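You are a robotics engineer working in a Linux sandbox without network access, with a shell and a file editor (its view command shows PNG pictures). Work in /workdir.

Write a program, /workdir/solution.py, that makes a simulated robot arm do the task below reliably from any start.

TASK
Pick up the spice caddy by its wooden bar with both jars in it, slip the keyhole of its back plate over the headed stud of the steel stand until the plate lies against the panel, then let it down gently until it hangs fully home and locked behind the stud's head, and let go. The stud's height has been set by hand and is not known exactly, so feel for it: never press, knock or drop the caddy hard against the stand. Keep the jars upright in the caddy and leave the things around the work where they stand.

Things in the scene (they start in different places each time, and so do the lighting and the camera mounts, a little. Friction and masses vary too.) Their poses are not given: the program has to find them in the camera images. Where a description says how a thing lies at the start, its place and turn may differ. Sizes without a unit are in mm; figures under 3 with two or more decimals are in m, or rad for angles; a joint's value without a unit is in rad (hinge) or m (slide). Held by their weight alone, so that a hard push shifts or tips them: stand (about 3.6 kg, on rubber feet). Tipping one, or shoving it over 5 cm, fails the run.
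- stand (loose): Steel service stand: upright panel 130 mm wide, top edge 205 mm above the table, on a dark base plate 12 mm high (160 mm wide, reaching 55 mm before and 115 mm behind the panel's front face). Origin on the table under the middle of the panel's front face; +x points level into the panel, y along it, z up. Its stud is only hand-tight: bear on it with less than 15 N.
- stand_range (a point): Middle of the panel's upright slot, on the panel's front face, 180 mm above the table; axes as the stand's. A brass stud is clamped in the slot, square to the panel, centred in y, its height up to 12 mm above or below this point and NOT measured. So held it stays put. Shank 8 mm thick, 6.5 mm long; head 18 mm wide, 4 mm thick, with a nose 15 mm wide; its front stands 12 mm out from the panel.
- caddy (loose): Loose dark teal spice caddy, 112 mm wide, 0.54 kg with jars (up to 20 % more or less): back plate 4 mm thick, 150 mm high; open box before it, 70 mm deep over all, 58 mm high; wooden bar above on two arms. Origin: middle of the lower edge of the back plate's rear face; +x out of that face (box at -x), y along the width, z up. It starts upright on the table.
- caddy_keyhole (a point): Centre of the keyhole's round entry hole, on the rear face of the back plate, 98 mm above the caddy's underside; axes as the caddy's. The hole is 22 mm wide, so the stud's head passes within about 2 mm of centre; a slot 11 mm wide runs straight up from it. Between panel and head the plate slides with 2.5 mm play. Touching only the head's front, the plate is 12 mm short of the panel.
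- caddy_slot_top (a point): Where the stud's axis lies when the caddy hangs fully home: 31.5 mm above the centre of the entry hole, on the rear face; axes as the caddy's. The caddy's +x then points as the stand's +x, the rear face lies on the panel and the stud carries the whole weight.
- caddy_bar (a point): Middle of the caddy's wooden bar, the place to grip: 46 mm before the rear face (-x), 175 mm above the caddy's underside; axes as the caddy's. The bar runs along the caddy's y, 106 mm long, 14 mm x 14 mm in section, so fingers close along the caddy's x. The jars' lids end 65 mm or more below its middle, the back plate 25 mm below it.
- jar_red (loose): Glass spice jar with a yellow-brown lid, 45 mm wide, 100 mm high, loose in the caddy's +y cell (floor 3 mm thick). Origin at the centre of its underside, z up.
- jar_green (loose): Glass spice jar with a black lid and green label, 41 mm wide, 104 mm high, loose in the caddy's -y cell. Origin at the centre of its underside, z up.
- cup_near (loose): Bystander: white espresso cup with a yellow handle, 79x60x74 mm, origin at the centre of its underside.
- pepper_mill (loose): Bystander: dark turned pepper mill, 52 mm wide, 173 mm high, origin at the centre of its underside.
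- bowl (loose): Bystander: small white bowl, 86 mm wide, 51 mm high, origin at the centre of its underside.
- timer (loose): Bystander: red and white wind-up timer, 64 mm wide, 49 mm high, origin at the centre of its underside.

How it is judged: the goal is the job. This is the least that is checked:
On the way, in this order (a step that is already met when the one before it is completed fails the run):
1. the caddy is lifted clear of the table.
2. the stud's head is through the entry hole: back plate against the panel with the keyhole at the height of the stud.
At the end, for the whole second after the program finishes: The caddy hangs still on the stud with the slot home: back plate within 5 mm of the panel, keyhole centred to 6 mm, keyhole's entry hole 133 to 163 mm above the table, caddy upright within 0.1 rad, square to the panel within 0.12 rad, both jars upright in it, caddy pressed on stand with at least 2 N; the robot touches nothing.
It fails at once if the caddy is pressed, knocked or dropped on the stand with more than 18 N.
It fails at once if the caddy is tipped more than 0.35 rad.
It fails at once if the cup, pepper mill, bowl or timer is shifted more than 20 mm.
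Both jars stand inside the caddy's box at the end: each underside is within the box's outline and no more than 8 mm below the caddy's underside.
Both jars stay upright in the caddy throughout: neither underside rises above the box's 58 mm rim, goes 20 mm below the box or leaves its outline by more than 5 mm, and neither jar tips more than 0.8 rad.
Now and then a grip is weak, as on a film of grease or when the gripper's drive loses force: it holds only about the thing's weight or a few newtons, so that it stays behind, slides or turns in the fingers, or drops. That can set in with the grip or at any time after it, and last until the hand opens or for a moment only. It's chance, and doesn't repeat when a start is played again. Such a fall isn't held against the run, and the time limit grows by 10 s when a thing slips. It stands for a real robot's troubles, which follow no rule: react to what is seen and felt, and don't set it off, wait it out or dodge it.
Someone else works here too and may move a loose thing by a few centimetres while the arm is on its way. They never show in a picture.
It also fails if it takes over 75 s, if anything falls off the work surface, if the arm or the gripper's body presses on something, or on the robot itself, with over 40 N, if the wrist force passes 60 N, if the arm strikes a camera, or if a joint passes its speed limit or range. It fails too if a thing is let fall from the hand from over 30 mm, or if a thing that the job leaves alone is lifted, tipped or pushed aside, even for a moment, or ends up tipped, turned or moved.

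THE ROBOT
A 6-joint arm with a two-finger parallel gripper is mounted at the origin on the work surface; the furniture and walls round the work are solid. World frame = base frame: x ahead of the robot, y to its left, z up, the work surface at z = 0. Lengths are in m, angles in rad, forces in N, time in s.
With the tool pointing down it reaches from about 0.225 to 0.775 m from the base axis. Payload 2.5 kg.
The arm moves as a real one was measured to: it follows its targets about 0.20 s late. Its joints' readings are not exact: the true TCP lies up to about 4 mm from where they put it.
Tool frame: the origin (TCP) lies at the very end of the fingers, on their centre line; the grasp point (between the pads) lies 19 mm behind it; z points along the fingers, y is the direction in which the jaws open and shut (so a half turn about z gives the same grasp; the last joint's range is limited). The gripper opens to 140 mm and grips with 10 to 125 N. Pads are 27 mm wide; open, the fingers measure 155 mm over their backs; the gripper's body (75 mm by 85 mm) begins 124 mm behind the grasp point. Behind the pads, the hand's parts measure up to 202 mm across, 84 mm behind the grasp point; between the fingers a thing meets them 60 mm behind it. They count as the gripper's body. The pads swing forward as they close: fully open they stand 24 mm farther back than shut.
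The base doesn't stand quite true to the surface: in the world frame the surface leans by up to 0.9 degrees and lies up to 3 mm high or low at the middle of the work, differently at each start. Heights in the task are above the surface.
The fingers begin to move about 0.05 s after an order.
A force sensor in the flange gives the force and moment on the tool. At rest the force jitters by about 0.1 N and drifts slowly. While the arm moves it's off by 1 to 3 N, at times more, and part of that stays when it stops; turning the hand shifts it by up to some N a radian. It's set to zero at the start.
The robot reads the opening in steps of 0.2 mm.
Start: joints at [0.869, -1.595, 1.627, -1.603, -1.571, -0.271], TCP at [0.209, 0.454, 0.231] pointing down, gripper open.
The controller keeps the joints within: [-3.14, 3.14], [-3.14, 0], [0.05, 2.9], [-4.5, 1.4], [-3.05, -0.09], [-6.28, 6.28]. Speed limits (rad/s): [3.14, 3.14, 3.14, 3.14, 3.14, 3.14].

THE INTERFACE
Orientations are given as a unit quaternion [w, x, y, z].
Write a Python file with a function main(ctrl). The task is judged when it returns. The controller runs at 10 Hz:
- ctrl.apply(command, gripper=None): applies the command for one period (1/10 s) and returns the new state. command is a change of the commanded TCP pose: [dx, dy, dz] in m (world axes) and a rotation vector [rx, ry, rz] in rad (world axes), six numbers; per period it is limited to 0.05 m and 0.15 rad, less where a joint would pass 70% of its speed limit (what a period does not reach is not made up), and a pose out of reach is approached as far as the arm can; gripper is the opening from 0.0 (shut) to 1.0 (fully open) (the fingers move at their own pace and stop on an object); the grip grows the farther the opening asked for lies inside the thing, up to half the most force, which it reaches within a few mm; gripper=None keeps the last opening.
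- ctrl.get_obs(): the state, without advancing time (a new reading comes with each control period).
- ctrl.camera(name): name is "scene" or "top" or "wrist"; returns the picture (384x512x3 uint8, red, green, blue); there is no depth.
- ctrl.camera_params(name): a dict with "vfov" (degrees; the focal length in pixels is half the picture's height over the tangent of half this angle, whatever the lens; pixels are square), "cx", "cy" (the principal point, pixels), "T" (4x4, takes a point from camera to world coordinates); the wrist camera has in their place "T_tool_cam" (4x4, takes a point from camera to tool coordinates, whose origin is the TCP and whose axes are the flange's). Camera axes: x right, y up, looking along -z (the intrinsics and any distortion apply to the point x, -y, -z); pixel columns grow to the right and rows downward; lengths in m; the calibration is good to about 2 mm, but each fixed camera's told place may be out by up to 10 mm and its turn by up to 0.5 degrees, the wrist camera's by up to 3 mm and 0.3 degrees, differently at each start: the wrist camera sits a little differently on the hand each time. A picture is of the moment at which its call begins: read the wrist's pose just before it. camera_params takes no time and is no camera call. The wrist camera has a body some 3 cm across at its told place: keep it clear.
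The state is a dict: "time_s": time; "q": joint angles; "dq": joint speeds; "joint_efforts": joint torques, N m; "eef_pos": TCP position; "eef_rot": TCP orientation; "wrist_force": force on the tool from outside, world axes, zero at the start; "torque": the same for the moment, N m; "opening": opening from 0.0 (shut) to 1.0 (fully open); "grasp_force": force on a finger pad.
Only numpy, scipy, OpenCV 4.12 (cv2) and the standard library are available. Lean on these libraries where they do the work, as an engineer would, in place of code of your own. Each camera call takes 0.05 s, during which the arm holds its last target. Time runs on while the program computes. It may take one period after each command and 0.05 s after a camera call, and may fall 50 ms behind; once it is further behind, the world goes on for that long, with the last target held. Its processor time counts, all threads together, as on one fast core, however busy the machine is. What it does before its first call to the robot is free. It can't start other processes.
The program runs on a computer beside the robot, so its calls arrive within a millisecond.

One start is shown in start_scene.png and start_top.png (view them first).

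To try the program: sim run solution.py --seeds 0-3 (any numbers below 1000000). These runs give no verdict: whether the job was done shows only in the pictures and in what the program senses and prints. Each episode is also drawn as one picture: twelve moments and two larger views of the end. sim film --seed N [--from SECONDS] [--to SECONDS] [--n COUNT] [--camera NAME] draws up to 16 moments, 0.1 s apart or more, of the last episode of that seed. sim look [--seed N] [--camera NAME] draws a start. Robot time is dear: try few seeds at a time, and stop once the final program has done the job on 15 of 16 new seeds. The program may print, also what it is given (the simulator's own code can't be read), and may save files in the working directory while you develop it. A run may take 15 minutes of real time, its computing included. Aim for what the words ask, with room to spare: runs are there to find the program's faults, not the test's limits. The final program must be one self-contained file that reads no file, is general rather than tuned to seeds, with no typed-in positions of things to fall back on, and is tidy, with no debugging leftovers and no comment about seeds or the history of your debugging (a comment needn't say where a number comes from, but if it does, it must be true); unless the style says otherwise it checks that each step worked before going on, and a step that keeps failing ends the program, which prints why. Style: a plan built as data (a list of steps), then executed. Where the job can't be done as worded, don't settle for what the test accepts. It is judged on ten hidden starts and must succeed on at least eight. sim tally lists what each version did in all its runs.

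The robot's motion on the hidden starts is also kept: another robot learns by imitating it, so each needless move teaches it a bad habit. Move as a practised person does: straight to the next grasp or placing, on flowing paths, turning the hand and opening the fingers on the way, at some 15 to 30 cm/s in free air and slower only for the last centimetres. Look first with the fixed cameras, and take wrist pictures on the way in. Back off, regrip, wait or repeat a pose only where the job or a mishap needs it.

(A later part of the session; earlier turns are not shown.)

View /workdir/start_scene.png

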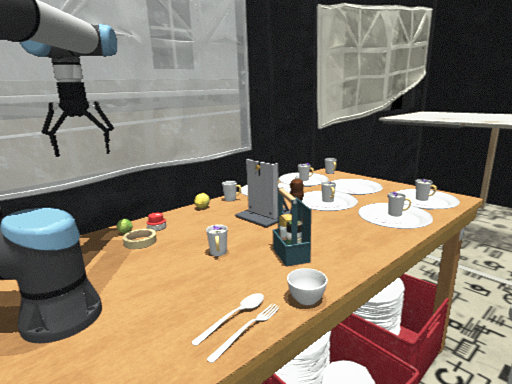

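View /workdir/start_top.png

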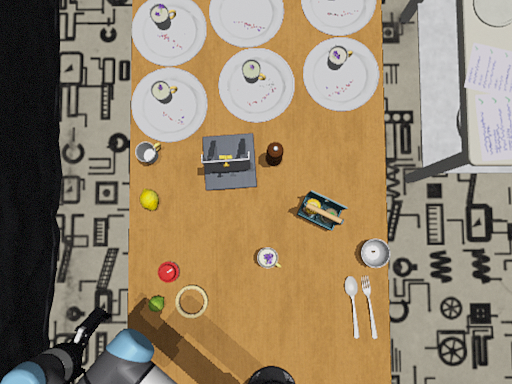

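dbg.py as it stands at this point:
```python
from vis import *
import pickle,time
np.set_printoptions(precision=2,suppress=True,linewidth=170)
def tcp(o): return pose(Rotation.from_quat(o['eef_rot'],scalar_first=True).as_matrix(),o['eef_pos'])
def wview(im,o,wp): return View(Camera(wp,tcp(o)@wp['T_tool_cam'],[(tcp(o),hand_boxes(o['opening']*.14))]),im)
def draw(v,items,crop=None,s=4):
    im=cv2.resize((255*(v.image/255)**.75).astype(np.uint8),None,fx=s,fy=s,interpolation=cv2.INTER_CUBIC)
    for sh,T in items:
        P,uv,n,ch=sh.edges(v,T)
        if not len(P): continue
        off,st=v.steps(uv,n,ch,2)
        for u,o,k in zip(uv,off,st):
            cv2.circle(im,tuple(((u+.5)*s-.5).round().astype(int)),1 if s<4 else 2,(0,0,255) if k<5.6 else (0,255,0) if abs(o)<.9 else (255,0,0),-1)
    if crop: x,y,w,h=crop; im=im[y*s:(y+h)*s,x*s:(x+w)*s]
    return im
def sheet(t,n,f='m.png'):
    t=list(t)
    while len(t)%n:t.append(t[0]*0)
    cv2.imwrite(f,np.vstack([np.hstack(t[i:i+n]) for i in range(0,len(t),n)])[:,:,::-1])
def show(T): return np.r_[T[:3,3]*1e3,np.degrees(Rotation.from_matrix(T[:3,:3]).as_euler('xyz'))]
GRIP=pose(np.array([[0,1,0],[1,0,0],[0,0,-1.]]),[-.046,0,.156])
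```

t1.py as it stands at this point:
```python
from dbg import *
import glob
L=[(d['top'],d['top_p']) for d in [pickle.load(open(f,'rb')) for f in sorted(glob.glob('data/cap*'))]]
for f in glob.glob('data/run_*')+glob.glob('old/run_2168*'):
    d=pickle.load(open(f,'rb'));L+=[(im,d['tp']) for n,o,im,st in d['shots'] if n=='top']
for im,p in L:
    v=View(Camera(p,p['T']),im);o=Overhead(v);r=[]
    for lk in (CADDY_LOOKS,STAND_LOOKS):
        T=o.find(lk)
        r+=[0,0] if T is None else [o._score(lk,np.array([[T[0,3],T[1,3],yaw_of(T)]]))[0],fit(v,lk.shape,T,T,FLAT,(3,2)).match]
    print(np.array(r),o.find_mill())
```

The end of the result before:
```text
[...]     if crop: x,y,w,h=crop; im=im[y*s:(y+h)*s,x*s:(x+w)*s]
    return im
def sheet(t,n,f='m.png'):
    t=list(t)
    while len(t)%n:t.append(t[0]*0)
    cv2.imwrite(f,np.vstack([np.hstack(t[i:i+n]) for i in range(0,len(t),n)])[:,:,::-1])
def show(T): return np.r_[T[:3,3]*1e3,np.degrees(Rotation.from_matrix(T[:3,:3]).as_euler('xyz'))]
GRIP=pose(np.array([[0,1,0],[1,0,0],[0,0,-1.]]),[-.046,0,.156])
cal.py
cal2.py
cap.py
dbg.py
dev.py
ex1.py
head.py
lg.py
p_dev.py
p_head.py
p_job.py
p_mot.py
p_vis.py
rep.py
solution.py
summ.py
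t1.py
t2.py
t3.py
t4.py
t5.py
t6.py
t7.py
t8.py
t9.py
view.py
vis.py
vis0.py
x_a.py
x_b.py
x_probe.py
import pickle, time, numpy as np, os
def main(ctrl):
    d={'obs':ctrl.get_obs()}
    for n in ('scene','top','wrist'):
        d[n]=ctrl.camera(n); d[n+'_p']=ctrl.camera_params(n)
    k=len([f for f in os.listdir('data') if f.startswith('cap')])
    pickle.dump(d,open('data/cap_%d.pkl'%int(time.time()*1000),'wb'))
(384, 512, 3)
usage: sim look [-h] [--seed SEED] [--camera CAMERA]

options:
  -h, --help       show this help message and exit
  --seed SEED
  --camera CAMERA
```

```bash
cd /workdir && cat > cap1.py <<'E'
import pickle,time
def main(ctrl):
    pickle.dump({'top':ctrl.camera('top'),'top_p':ctrl.camera_params('top')},open('data/top_%d.pkl'%int(time.time()*1000),'wb'))
E
sim run cap1.py --seeds 100 >/dev/null; cat > t10.py <<'E'
from dbg import *
import glob
d=pickle.load(open(sorted(glob.glob('data/top_*'))[0],'rb'));p=d['top_p'];print(p)
v=View(Camera(p,p['T']),d['top']);o=Overhead(v);looks=CADDY_LOOKS;self=o
blob = cv2.blur(self.maps[looks.colour] * self.workspace, (looks.size, looks.size))
t=[]
for _ in range(4):
    pixel = cv2.minMaxLoc(blob)[3];val=blob.max()
    cv2.circle(blob, pixel, looks.size, 0, -1)
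    places = grid(np.linspace(-21, 21, 7), np.linspace(-21, 21, 7), np.arange(-3140, 3140, 157))
    places[:, :2] += self.view.on_plane(pixel, looks.middle[1])[:2]
    places[:, :2] -= looks.middle[0] * np.c_[np.cos(places[:, 2]), np.sin(places[:, 2])]
    for scale in (1, 0.4, 0):
        scores = self._score(looks, places)
        place = places[scores.argmax()]
        places = place + scale * grid(np.linspace(-8, 8, 5), np.linspace(-8, 8, 5), np.linspace(-150, 150, 7))
    T=level(*place);f=fit(v,CADDY,T,T,FLAT,(3,2))
    print(pixel,val,scores.max(),place,f.match,show(f.T))
    if not t: t=[draw(v,[(CADDY,T)],(275,135,80,80),8),draw(v,[(CADDY,f.T)],(275,135,80,80),8)]
sheet(t,2)
E
python3 t10.py; python3 t1.py
```

View /workdir/m.png

```text
{'vfov': 44.82386554042556, 'cx': 254.8389518521117, 'cy': 198.01429182139816, 'T': array([[ 0.01,  1.  , -0.09,  0.46],
       [-1.  ,  0.01,  0.03,  0.04],
       [ 0.03,  0.09,  1.  ,  1.45],
       [ 0.  ,  0.  ,  0.  ,  1.  ]])}
(126, 335) 0.19113006 0.54105103 [0.13 0.42 2.42] 0.23076923076923078 [120.11 418.8   -0.1   -0.03   0.01 138.8 ]
(147, 357) 0.0458589 0.48932266 [0.12 0.35 3.09] 0.03867403314917127 [112.87 366.49   0.03   0.    -0.   169.11]
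(318, 169) 0.017470121 0.59456706 [ 0.7  -0.15  0.45] 1.0 [ 702.41 -154.39   -0.29   -0.08    0.12   25.45]
(304, 196) 0.005862681 0.38582802 [ 0.61 -0.18 -1.7 ] 0.23783783783783785 [ 608.21 -189.04   -0.04    0.      0.03  -89.62]
[0.89 0.96 0.87 0.92] [0.73 0.07]
[0.92 0.96 0.91 0.99] [0.69 0.  ]
[0.88 0.98 0.91 0.97] [ 0.73 -0.05]
[0.81 0.97 0.9  0.96] [ 0.73 -0.  ]
[0.83 0.88 0.86 0.86] [ 0.74 -0.05]
[0.83 0.98 0.87 0.95] [ 0.68 -0.04]
[0.75 1.   0.91 1.  ] [0.69 0.04]
[0.8  0.94 0.88 0.94] [0.76 0.02]
[0.84 1.   0.93 0.94] [ 0.71 -0.01]
[0.77 1.   0.9  1.  ] [0.72 0.01]
[0.87 1.   0.9  0.96] [ 0.73 -0.06]
[0.87 1.   0.92 0.97] [ 0.7  -0.01]
[0.77 0.83 0.91 0.82] [0.68 0.03]
[0.84 0.95 0.93 0.98] [0.69 0.02]
[0.87 1.   0.92 0.97] [ 0.7  -0.01]
[0.81 0.95 0.93 0.97] [0.74 0.03]
[0.88 1.   0.9  0.97] [ 0.73 -0.06]
[0.77 1.   0.9  1.  ] [0.72 0.01]
```

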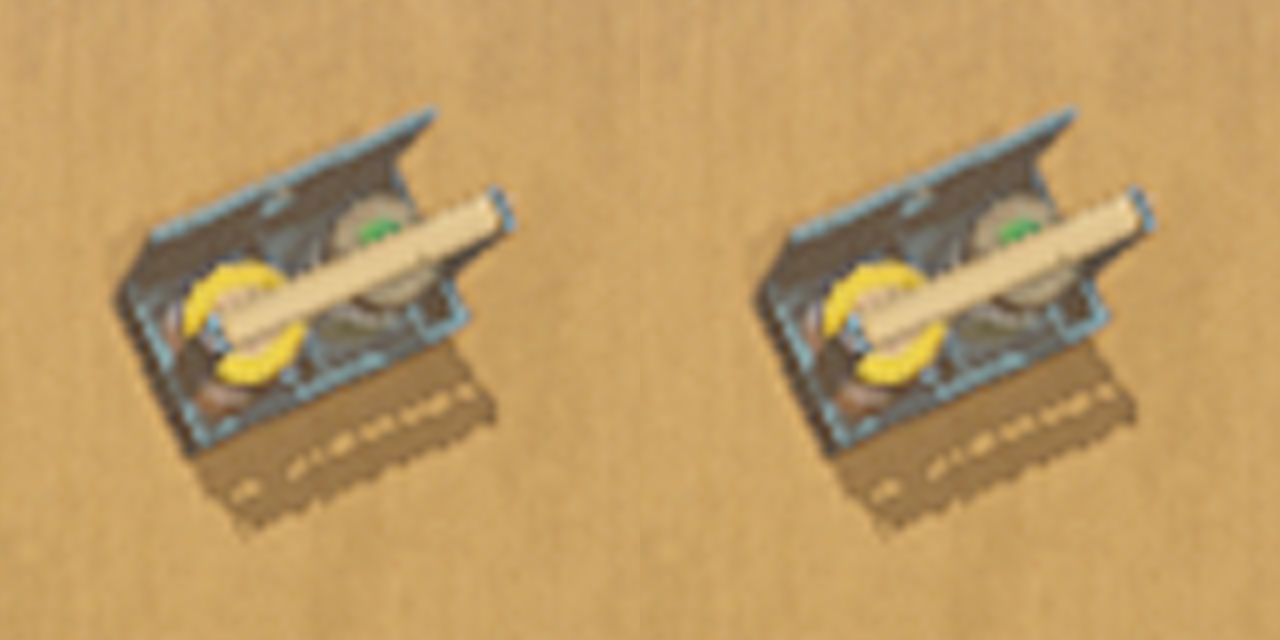

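```bash
cd /workdir && mkdir -p looks && time (for s in $(seq 200 279); do f=$(sim look --seed $s --camera top | sed 's/picture: //'); cp $f looks/$s.png; done); ls looks | wc -l
```

```text
80

real	7m38.021s
user	0m5.260s
sys	0m1.512s
```

```bash
cd /workdir && cat > t11.py <<'E'
from dbg import *
import glob
caps=[pickle.load(open(f,'rb')) for f in sorted(glob.glob('data/cap*'))+sorted(glob.glob('data/top_*'))]
print(np.array([np.r_[c['top_p']['vfov'],c['top_p']['cx'],c['top_p']['cy'],show(np.array(c['top_p']['T']))] for c in caps]))
p=caps[0]['top_p']
t=[]
for f in sorted(glob.glob('looks/*.png')):
    im=cv2.imread(f)[:,:,::-1].copy()
    v=View(Camera(p,p['T']),im);o=Overhead(v);r=[]
    for lk in (CADDY_LOOKS,STAND_LOOKS):
        T=o.find(lk)
        r+=[0,0] if T is None else [o._score(lk,np.array([[T[0,3],T[1,3],yaw_of(T)]]))[0],fit(v,lk.shape,T,T,FLAT,(3,2)).match]
    print(f,np.array(r),o.find_mill())
    t.append(im[110:290,110:400])
sheet(t[:40],6,'m.png');sheet(t[40:],6,'m2.png')
E
python3 t11.py
```

View /workdir/m.png

```text
[[  44.82  254.84  198.01  495.51   45.8  1431.4     2.86   -0.22  -91.09]
 [  44.82  254.84  198.01  483.28   41.78 1440.78    4.95    0.4   -90.01]
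 [  44.82  254.84  198.01  460.62   28.72 1453.66    4.86    0.32  -90.7 ]
 [  44.82  254.84  198.01  463.65   19.96 1462.66    5.03    0.97  -91.72]
 [  44.82  254.84  198.01  456.83   22.94 1455.48    5.45    0.62  -91.29]
 [  44.82  254.84  198.01  493.32   46.03 1428.99    4.6    -0.47  -92.03]
 [  44.82  254.84  198.01  478.07   20.17 1463.71    4.12    0.2   -88.54]
 [  44.82  254.84  198.01  468.01   34.04 1428.78    4.56   -0.8   -90.81]
 [  44.82  254.84  198.01  462.79   48.07 1452.53    5.44   -0.78  -91.73]
 [  44.82  254.84  198.01  471.24   46.95 1456.57    5.13    0.39  -89.51]
 [  44.82  254.84  198.01  484.26   27.28 1464.11    4.02   -0.21  -91.74]
 [  44.82  254.84  198.01  446.82   47.18 1426.37    6.28   -0.3   -89.38]
 [  44.82  254.84  198.01  460.83   43.21 1447.54    5.27   -1.72  -89.68]]
looks/200.png [0.77 0.8  0.74 0.66] [0.68 0.05]
looks/201.png [0.79 0.8  0.   0.  ] [ 0.69 -0.03]
looks/202.png [0.79 0.89 0.78 0.64] [ 0.66 -0.  ]
looks/203.png [0.84 0.84 0.79 0.72] [0.68 0.01]
looks/204.png [0.84 0.9  0.79 0.64] [ 0.68 -0.  ]
looks/205.png [0.85 0.71 0.88 0.6 ] [ 0.79 -0.1 ]
looks/206.png [0.65 0.57 0.75 0.56] [0.68 0.01]
looks/207.png [0.   0.   0.78 0.62] [ 0.65 -0.03]
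looks/208.png [0.85 0.88 0.82 0.76] [ 0.67 -0.01]
looks/209.png [0.66 0.77 0.   0.  ] [ 0.66 -0.03]
looks/210.png [0.78 0.85 0.8  0.61] [0.75 0.05]
looks/211.png [0.82 0.86 0.76 0.58] [ 0.67 -0.01]
looks/212.png [0.72 0.88 0.72 0.57] [ 0.67 -0.02]
looks/213.png [0.7  0.9  0.84 0.73] [0.69 0.01]
looks/214.png [0.72 0.92 0.73 0.72] [ 0.71 -0.05]
looks/215.png [0.81 1.   0.84 0.82] [ 0.73 -0.02]
looks/216.png [0.83 0.76 0.8  0.7 ] [ 0.7  -0.02]
looks/217.png [0.8  0.91 0.87 0.69] [ 0.66 -0.01]
looks/218.png [0.77 0.67 0.77 0.63] [0.67 0.02]
looks/219.png [0.68 0.87 0.86 0.67] [0.67 0.12]
looks/220.png [0.68 0.9  0.76 0.61] None
looks/221.png [0.69 0.88 0.81 0.65] [ 0.68 -0.02]
looks/222.png [0.67 0.81 0.75 0.62] [0.64 0.06]
looks/223.png [0.73 0.76 0.72 0.57] [ 0.62 -0.04]
looks/224.png [0 0 0 0] [0.68 0.01]
looks/225.png [0.78 0.87 0.74 0.6 ] [ 0.72 -0.04]
looks/226.png [0.66 0.65 0.8  0.61] [ 0.7  -0.02]
looks/227.png [0.75 0.59 0.8  0.71] [0.68 0.09]
looks/228.png [0.69 0.81 0.76 0.59] [ 0.74 -0.03]
looks/229.png [0.71 0.88 0.78 0.69] [ 0.67 -0.03]
looks/230.png [0.81 0.99 0.86 0.76] [ 0.69 -0.03]
looks/231.png [0.7  0.69 0.72 0.61] [ 0.67 -0.02]
looks/232.png [0.73 0.9  0.83 0.59] [0.67 0.03]
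looks/233.png [0.87 0.77 0.86 0.69] [ 0.69 -0.05]
looks/234.png [0.66 0.66 0.84 0.73] [0.67 0.03]
looks/235.png [0.77 0.75 0.8  0.68] [0.7  0.04]
looks/236.png [0.81 0.71 0.   0.  ] [0.69 0.04]
looks/237.png [0.76 0.64 0.   0.  ] [0.64 0.01]
looks/238.png [0.88 0.68 0.8  0.76] [0.68 0.01]
looks/239.png [0.77 0.87 0.72 0.65] [0.71 0.04]
looks/240.png [0.78 0.99 0.8  0.76] [0.79 0.14]
looks/241.png [0.8  0.59 0.73 0.66] [0.64 0.04]
looks/242.png [0.8  0.89 0.   0.  ] [0.66 0.04]
looks/243.png [0.78 0.82 0.73 0.6 ] [0.68 0.03]
looks/244.png [0.78 0.9  0.81 0.56] [0.71 0.  ]
looks/245.png [0.68 0.79 0.78 0.57] [0.18 0.22]
looks/246.png [0.82 0.76 0.76 0.7 ] [ 0.69 -0.04]
looks/247.png [0.67 0.67 0.69 0.71] [ 0.64 -0.  ]
looks/248.png [0.68 0.86 0.75 0.66] [0.63 0.01]
looks/249.png [0.71 0.81 0.   0.  ] [0.69 0.02]
looks/250.png [0.84 0.98 0.85 0.84] [ 0.72 -0.02]
looks/251.png [0.81 0.7  0.8  0.67] [ 0.69 -0.07]
looks/252.png [0.81 0.98 0.81 0.74] [0.7  0.03]
looks/253.png [0.8  0.81 0.81 0.75] [0.72 0.03]
looks/254.png [0.7  0.81 0.79 0.72] [0.68 0.01]
looks/255.png [0.78 0.85 0.76 0.61] [0.71 0.02]
looks/256.png [0.82 0.98 0.76 0.76] [ 0.71 -0.  ]
looks/257.png [0.76 0.86 0.78 0.58] [0.65 0.04]
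looks/258.png [0.86 0.92 0.9  0.8 ] [0.71 0.01]
looks/259.png [0.83 0.77 0.81 0.59] [ 0.68 -0.06]
looks/260.png [0.78 0.74 0.72 0.63] [ 0.68 -0.05]
looks/261.png [0.71 0.75 0.81 0.74] [0.69 0.01]
looks/262.png [0.68 0.56 0.73 0.62] [0.66 0.  ]
looks/263.png [0.81 0.98 0.82 0.73] [ 0.77 -0.11]
looks/264.png [0.82 0.95 0.74 0.76] [ 0.69 -0.05]
looks/265.png [0.81 0.87 0.79 0.73] [0.71 0.06]
looks/266.png [0.75 0.71 0.75 0.65] [0.39 0.33]
looks/267.png [0.76 0.88 0.   0.  ] [ 0.69 -0.02]
looks/268.png [0.78 0.82 0.79 0.63] [0.67 0.04]
looks/269.png [0.76 0.9  0.79 0.76] [ 0.72 -0.04]
looks/270.png [0.73 0.62 0.79 0.66] [0.67 0.03]
looks/271.png [0.7  0.78 0.78 0.57] [0.67 0.02]
looks/272.png [0.79 0.86 0.76 0.76] [ 0.67 -0.01]
looks/273.png [0.66 0.94 0.86 0.76] [0.68 0.  ]
looks/274.png [0.74 0.85 0.78 0.62] None
looks/275.png [0.65 0.79 0.   0.  ] [0.67 0.03]
looks/276.png [0.77 0.64 0.74 0.69] [0.72 0.  ]
looks/277.png [0.75 0.87 0.81 0.61] [ 0.69 -0.01]
looks/278.png [0.73 0.88 0.71 0.71] [ 0.68 -0.03]
looks/279.png [0.85 0.87 0.78 0.57] [0.68 0.01]
```

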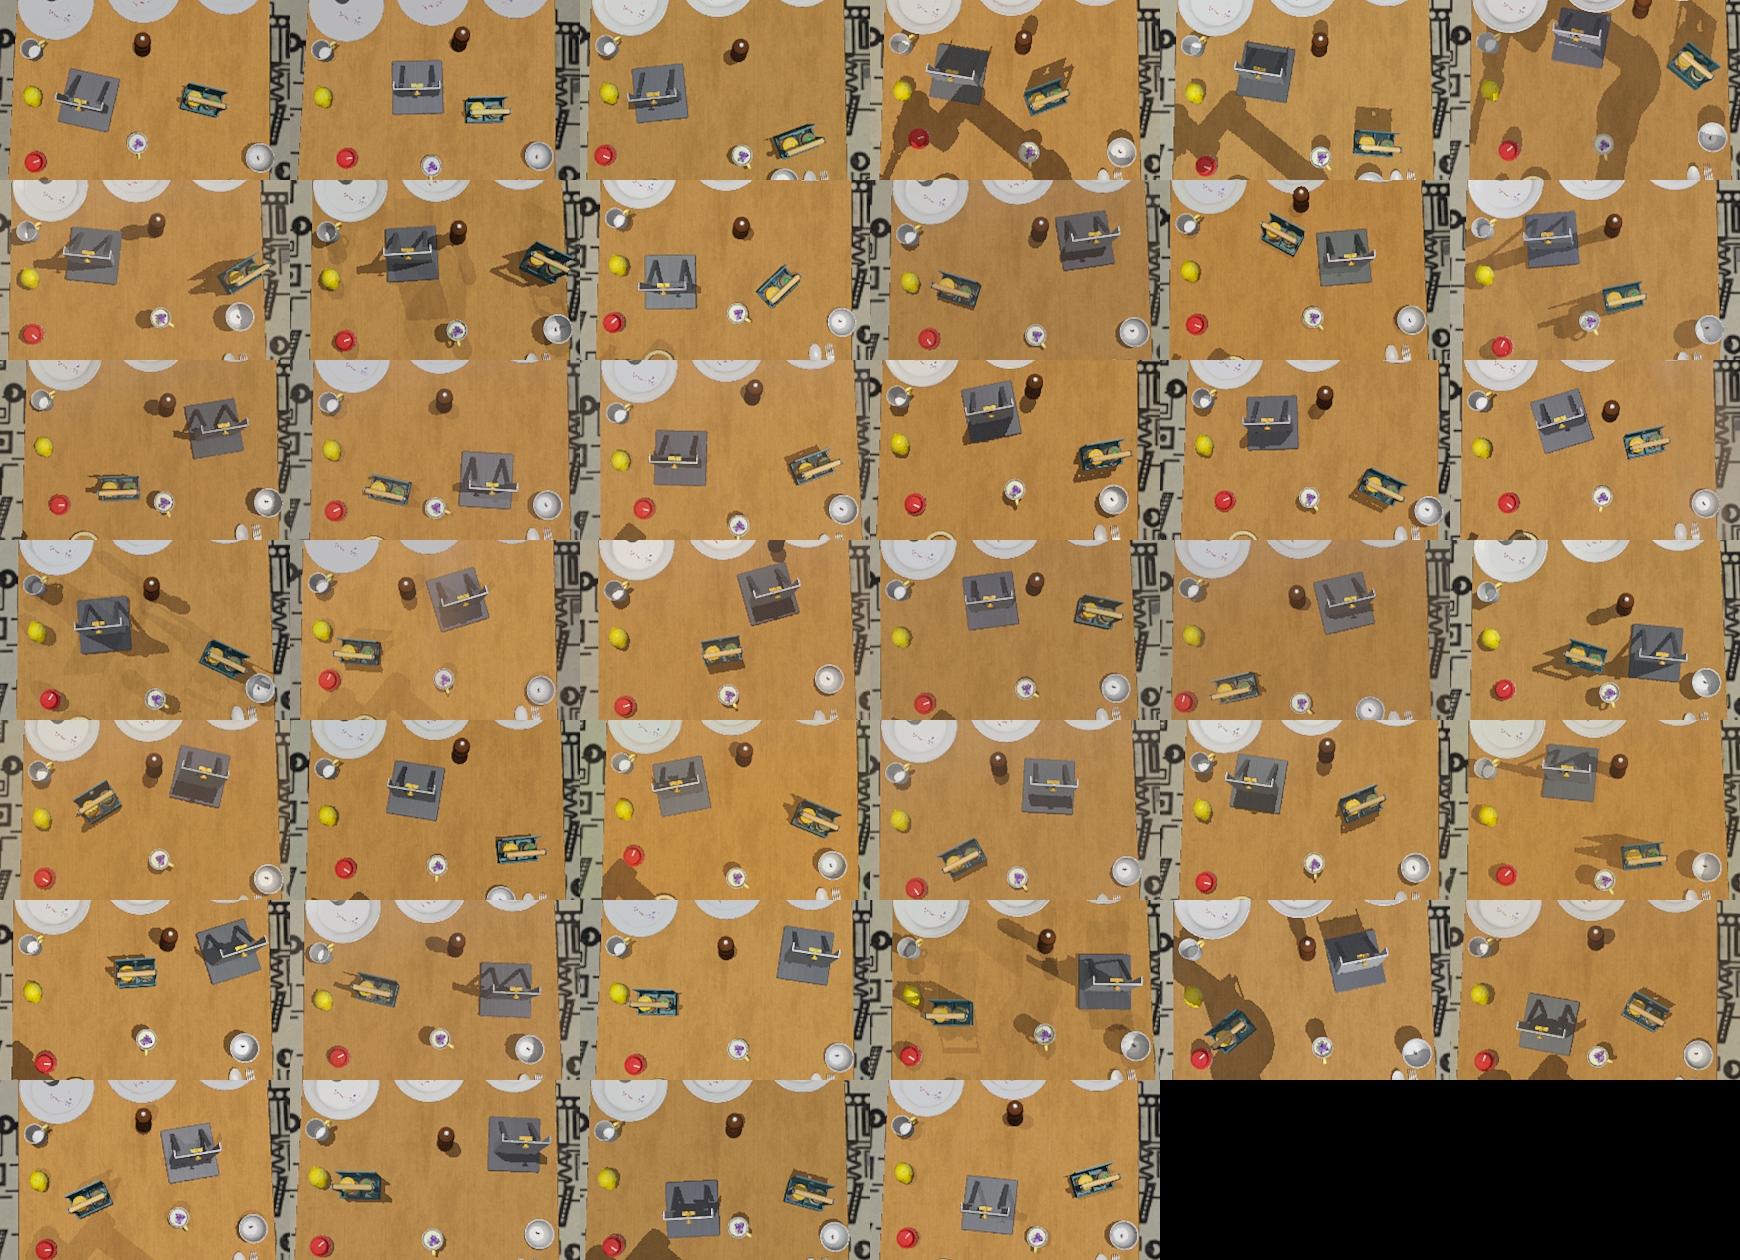

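```bash
cd /workdir && cat > t12.py <<'E'
from dbg import *
import glob
d=pickle.load(open(sorted(glob.glob('data/top_*'))[0],'rb'));p=d['top_p']
a=cv2.imread('pics/look_6.png')[:,:,::-1].copy();b=d['top']
print(np.abs(a.astype(int)-b).mean())
for im in (a,b):
    v=View(Camera(p,p['T']),im);o=Overhead(v);T=o.find(STAND_LOOKS);print(show(T),fit(v,STAND,T,T,FLAT,(3,2)).match)
sheet([cv2.resize(x[120:240,140:360],None,fx=4,fy=4,interpolation=cv2.INTER_CUBIC) for x in (a,b)],2)
E
python3 t12.py
```

View /workdir/m.png

```text
0.0
[624.82 200.47   0.     0.     0.   -16.27] 0.9537037037037037
[624.82 200.47   0.     0.     0.   -16.27] 0.9537037037037037
```

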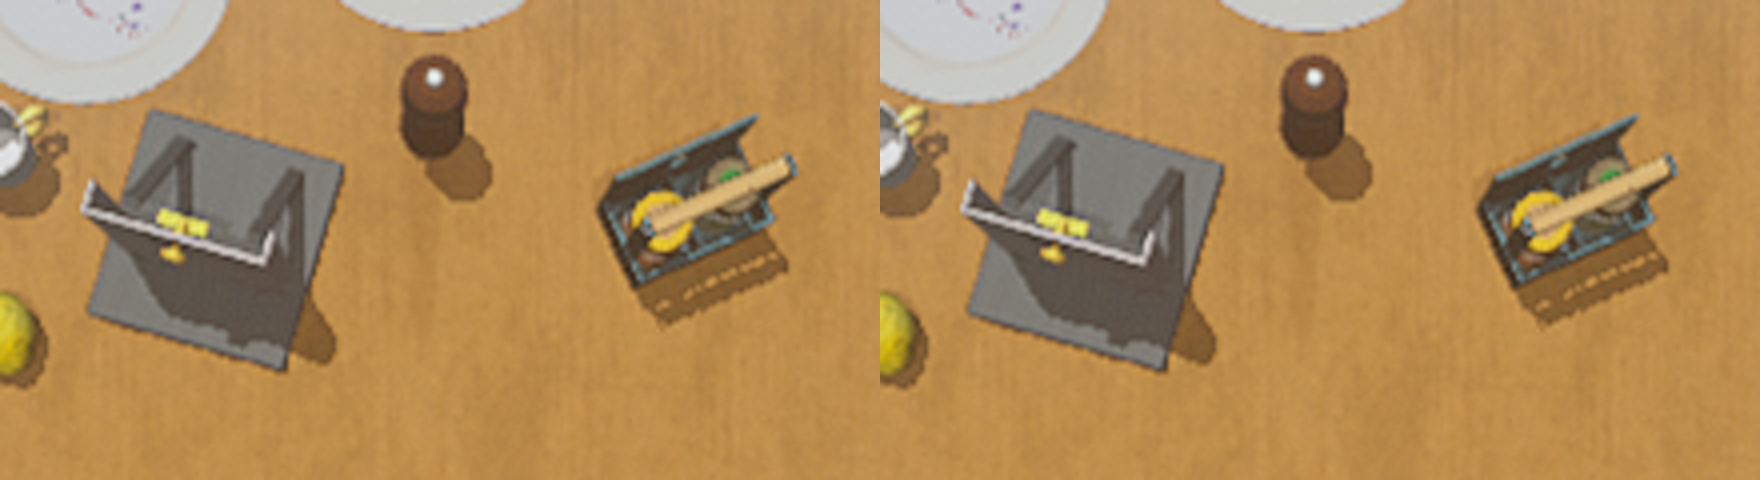

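```bash
cd /workdir && cat > t13.py <<'E'
from dbg import *
import glob
caps=[pickle.load(open(f,'rb')) for f in sorted(glob.glob('data/cap*'))+sorted(glob.glob('data/top_*'))]
mean=np.mean([np.array(c['top_p']['T'])[:3,3] for c in caps],0)
sift=cv2.SIFT_create()
def feats(im,p):
    k,d=sift.detectAndCompute(cv2.cvtColor(im,cv2.COLOR_RGB2GRAY),None);c=Camera(p,p['T'])
    uv=(np.array([x.pt for x in k])-c.centre)/c.focal;r=np.c_[uv[:,0],-uv[:,1],-np.ones(len(uv))]
    return r/np.linalg.norm(r,axis=1,keepdims=True),d
refs=[(c['top_p'],)+feats(c['top'],c['top_p']) for c in caps]
out=[('cap%d'%i,c['top'],c['top_p']) for i,c in enumerate(caps)]
for f in sorted(glob.glob('looks/*.png')):
    im=cv2.imread(f)[:,:,::-1].copy();r,d=feats(im,refs[0][0]);Rs=[]
    for p,r0,d0 in refs:
        m=[a for a,b in cv2.BFMatcher().knnMatch(d,d0,k=2) if a.distance<.6*b.distance]
        A=r0[[x.trainIdx for x in m]]@np.array(p['T'])[:3,:3].T;B=r[[x.queryIdx for x in m]];w=np.ones(len(m))
        for _ in range(6):
            R=Rotation.align_vectors(A,B,w)[0];w=1/(1+(np.linalg.norm(R.apply(B)-A,axis=1)/.01)**2)
        Rs.append(R)
    out.append((f[6:9],im,dict(refs[0][0],T=pose(Rotation.concatenate(Rs).mean().as_matrix(),mean))))
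pickle.dump(out,open('data/tops.pkl','wb'))
E
python3 t13.py
cat > t14.py <<'E'
from dbg import *
L=pickle.load(open('data/tops.pkl','rb'));t=[];t2=[]
for n,im,p in L:
    if n in('220','274','245','266','234','227','205','207'):
        v=View(Camera(p,p['T']),im);o=Overhead(v)
        t+=[im]+[np.dstack([o.maps['brown']*255,o.maps['teal']*255,o.maps['dark']*255]).astype(np.uint8)*(o.workspace[...,None]>0)]
sheet(t,4)
E
python3 t14.py
```

View /workdir/m.png

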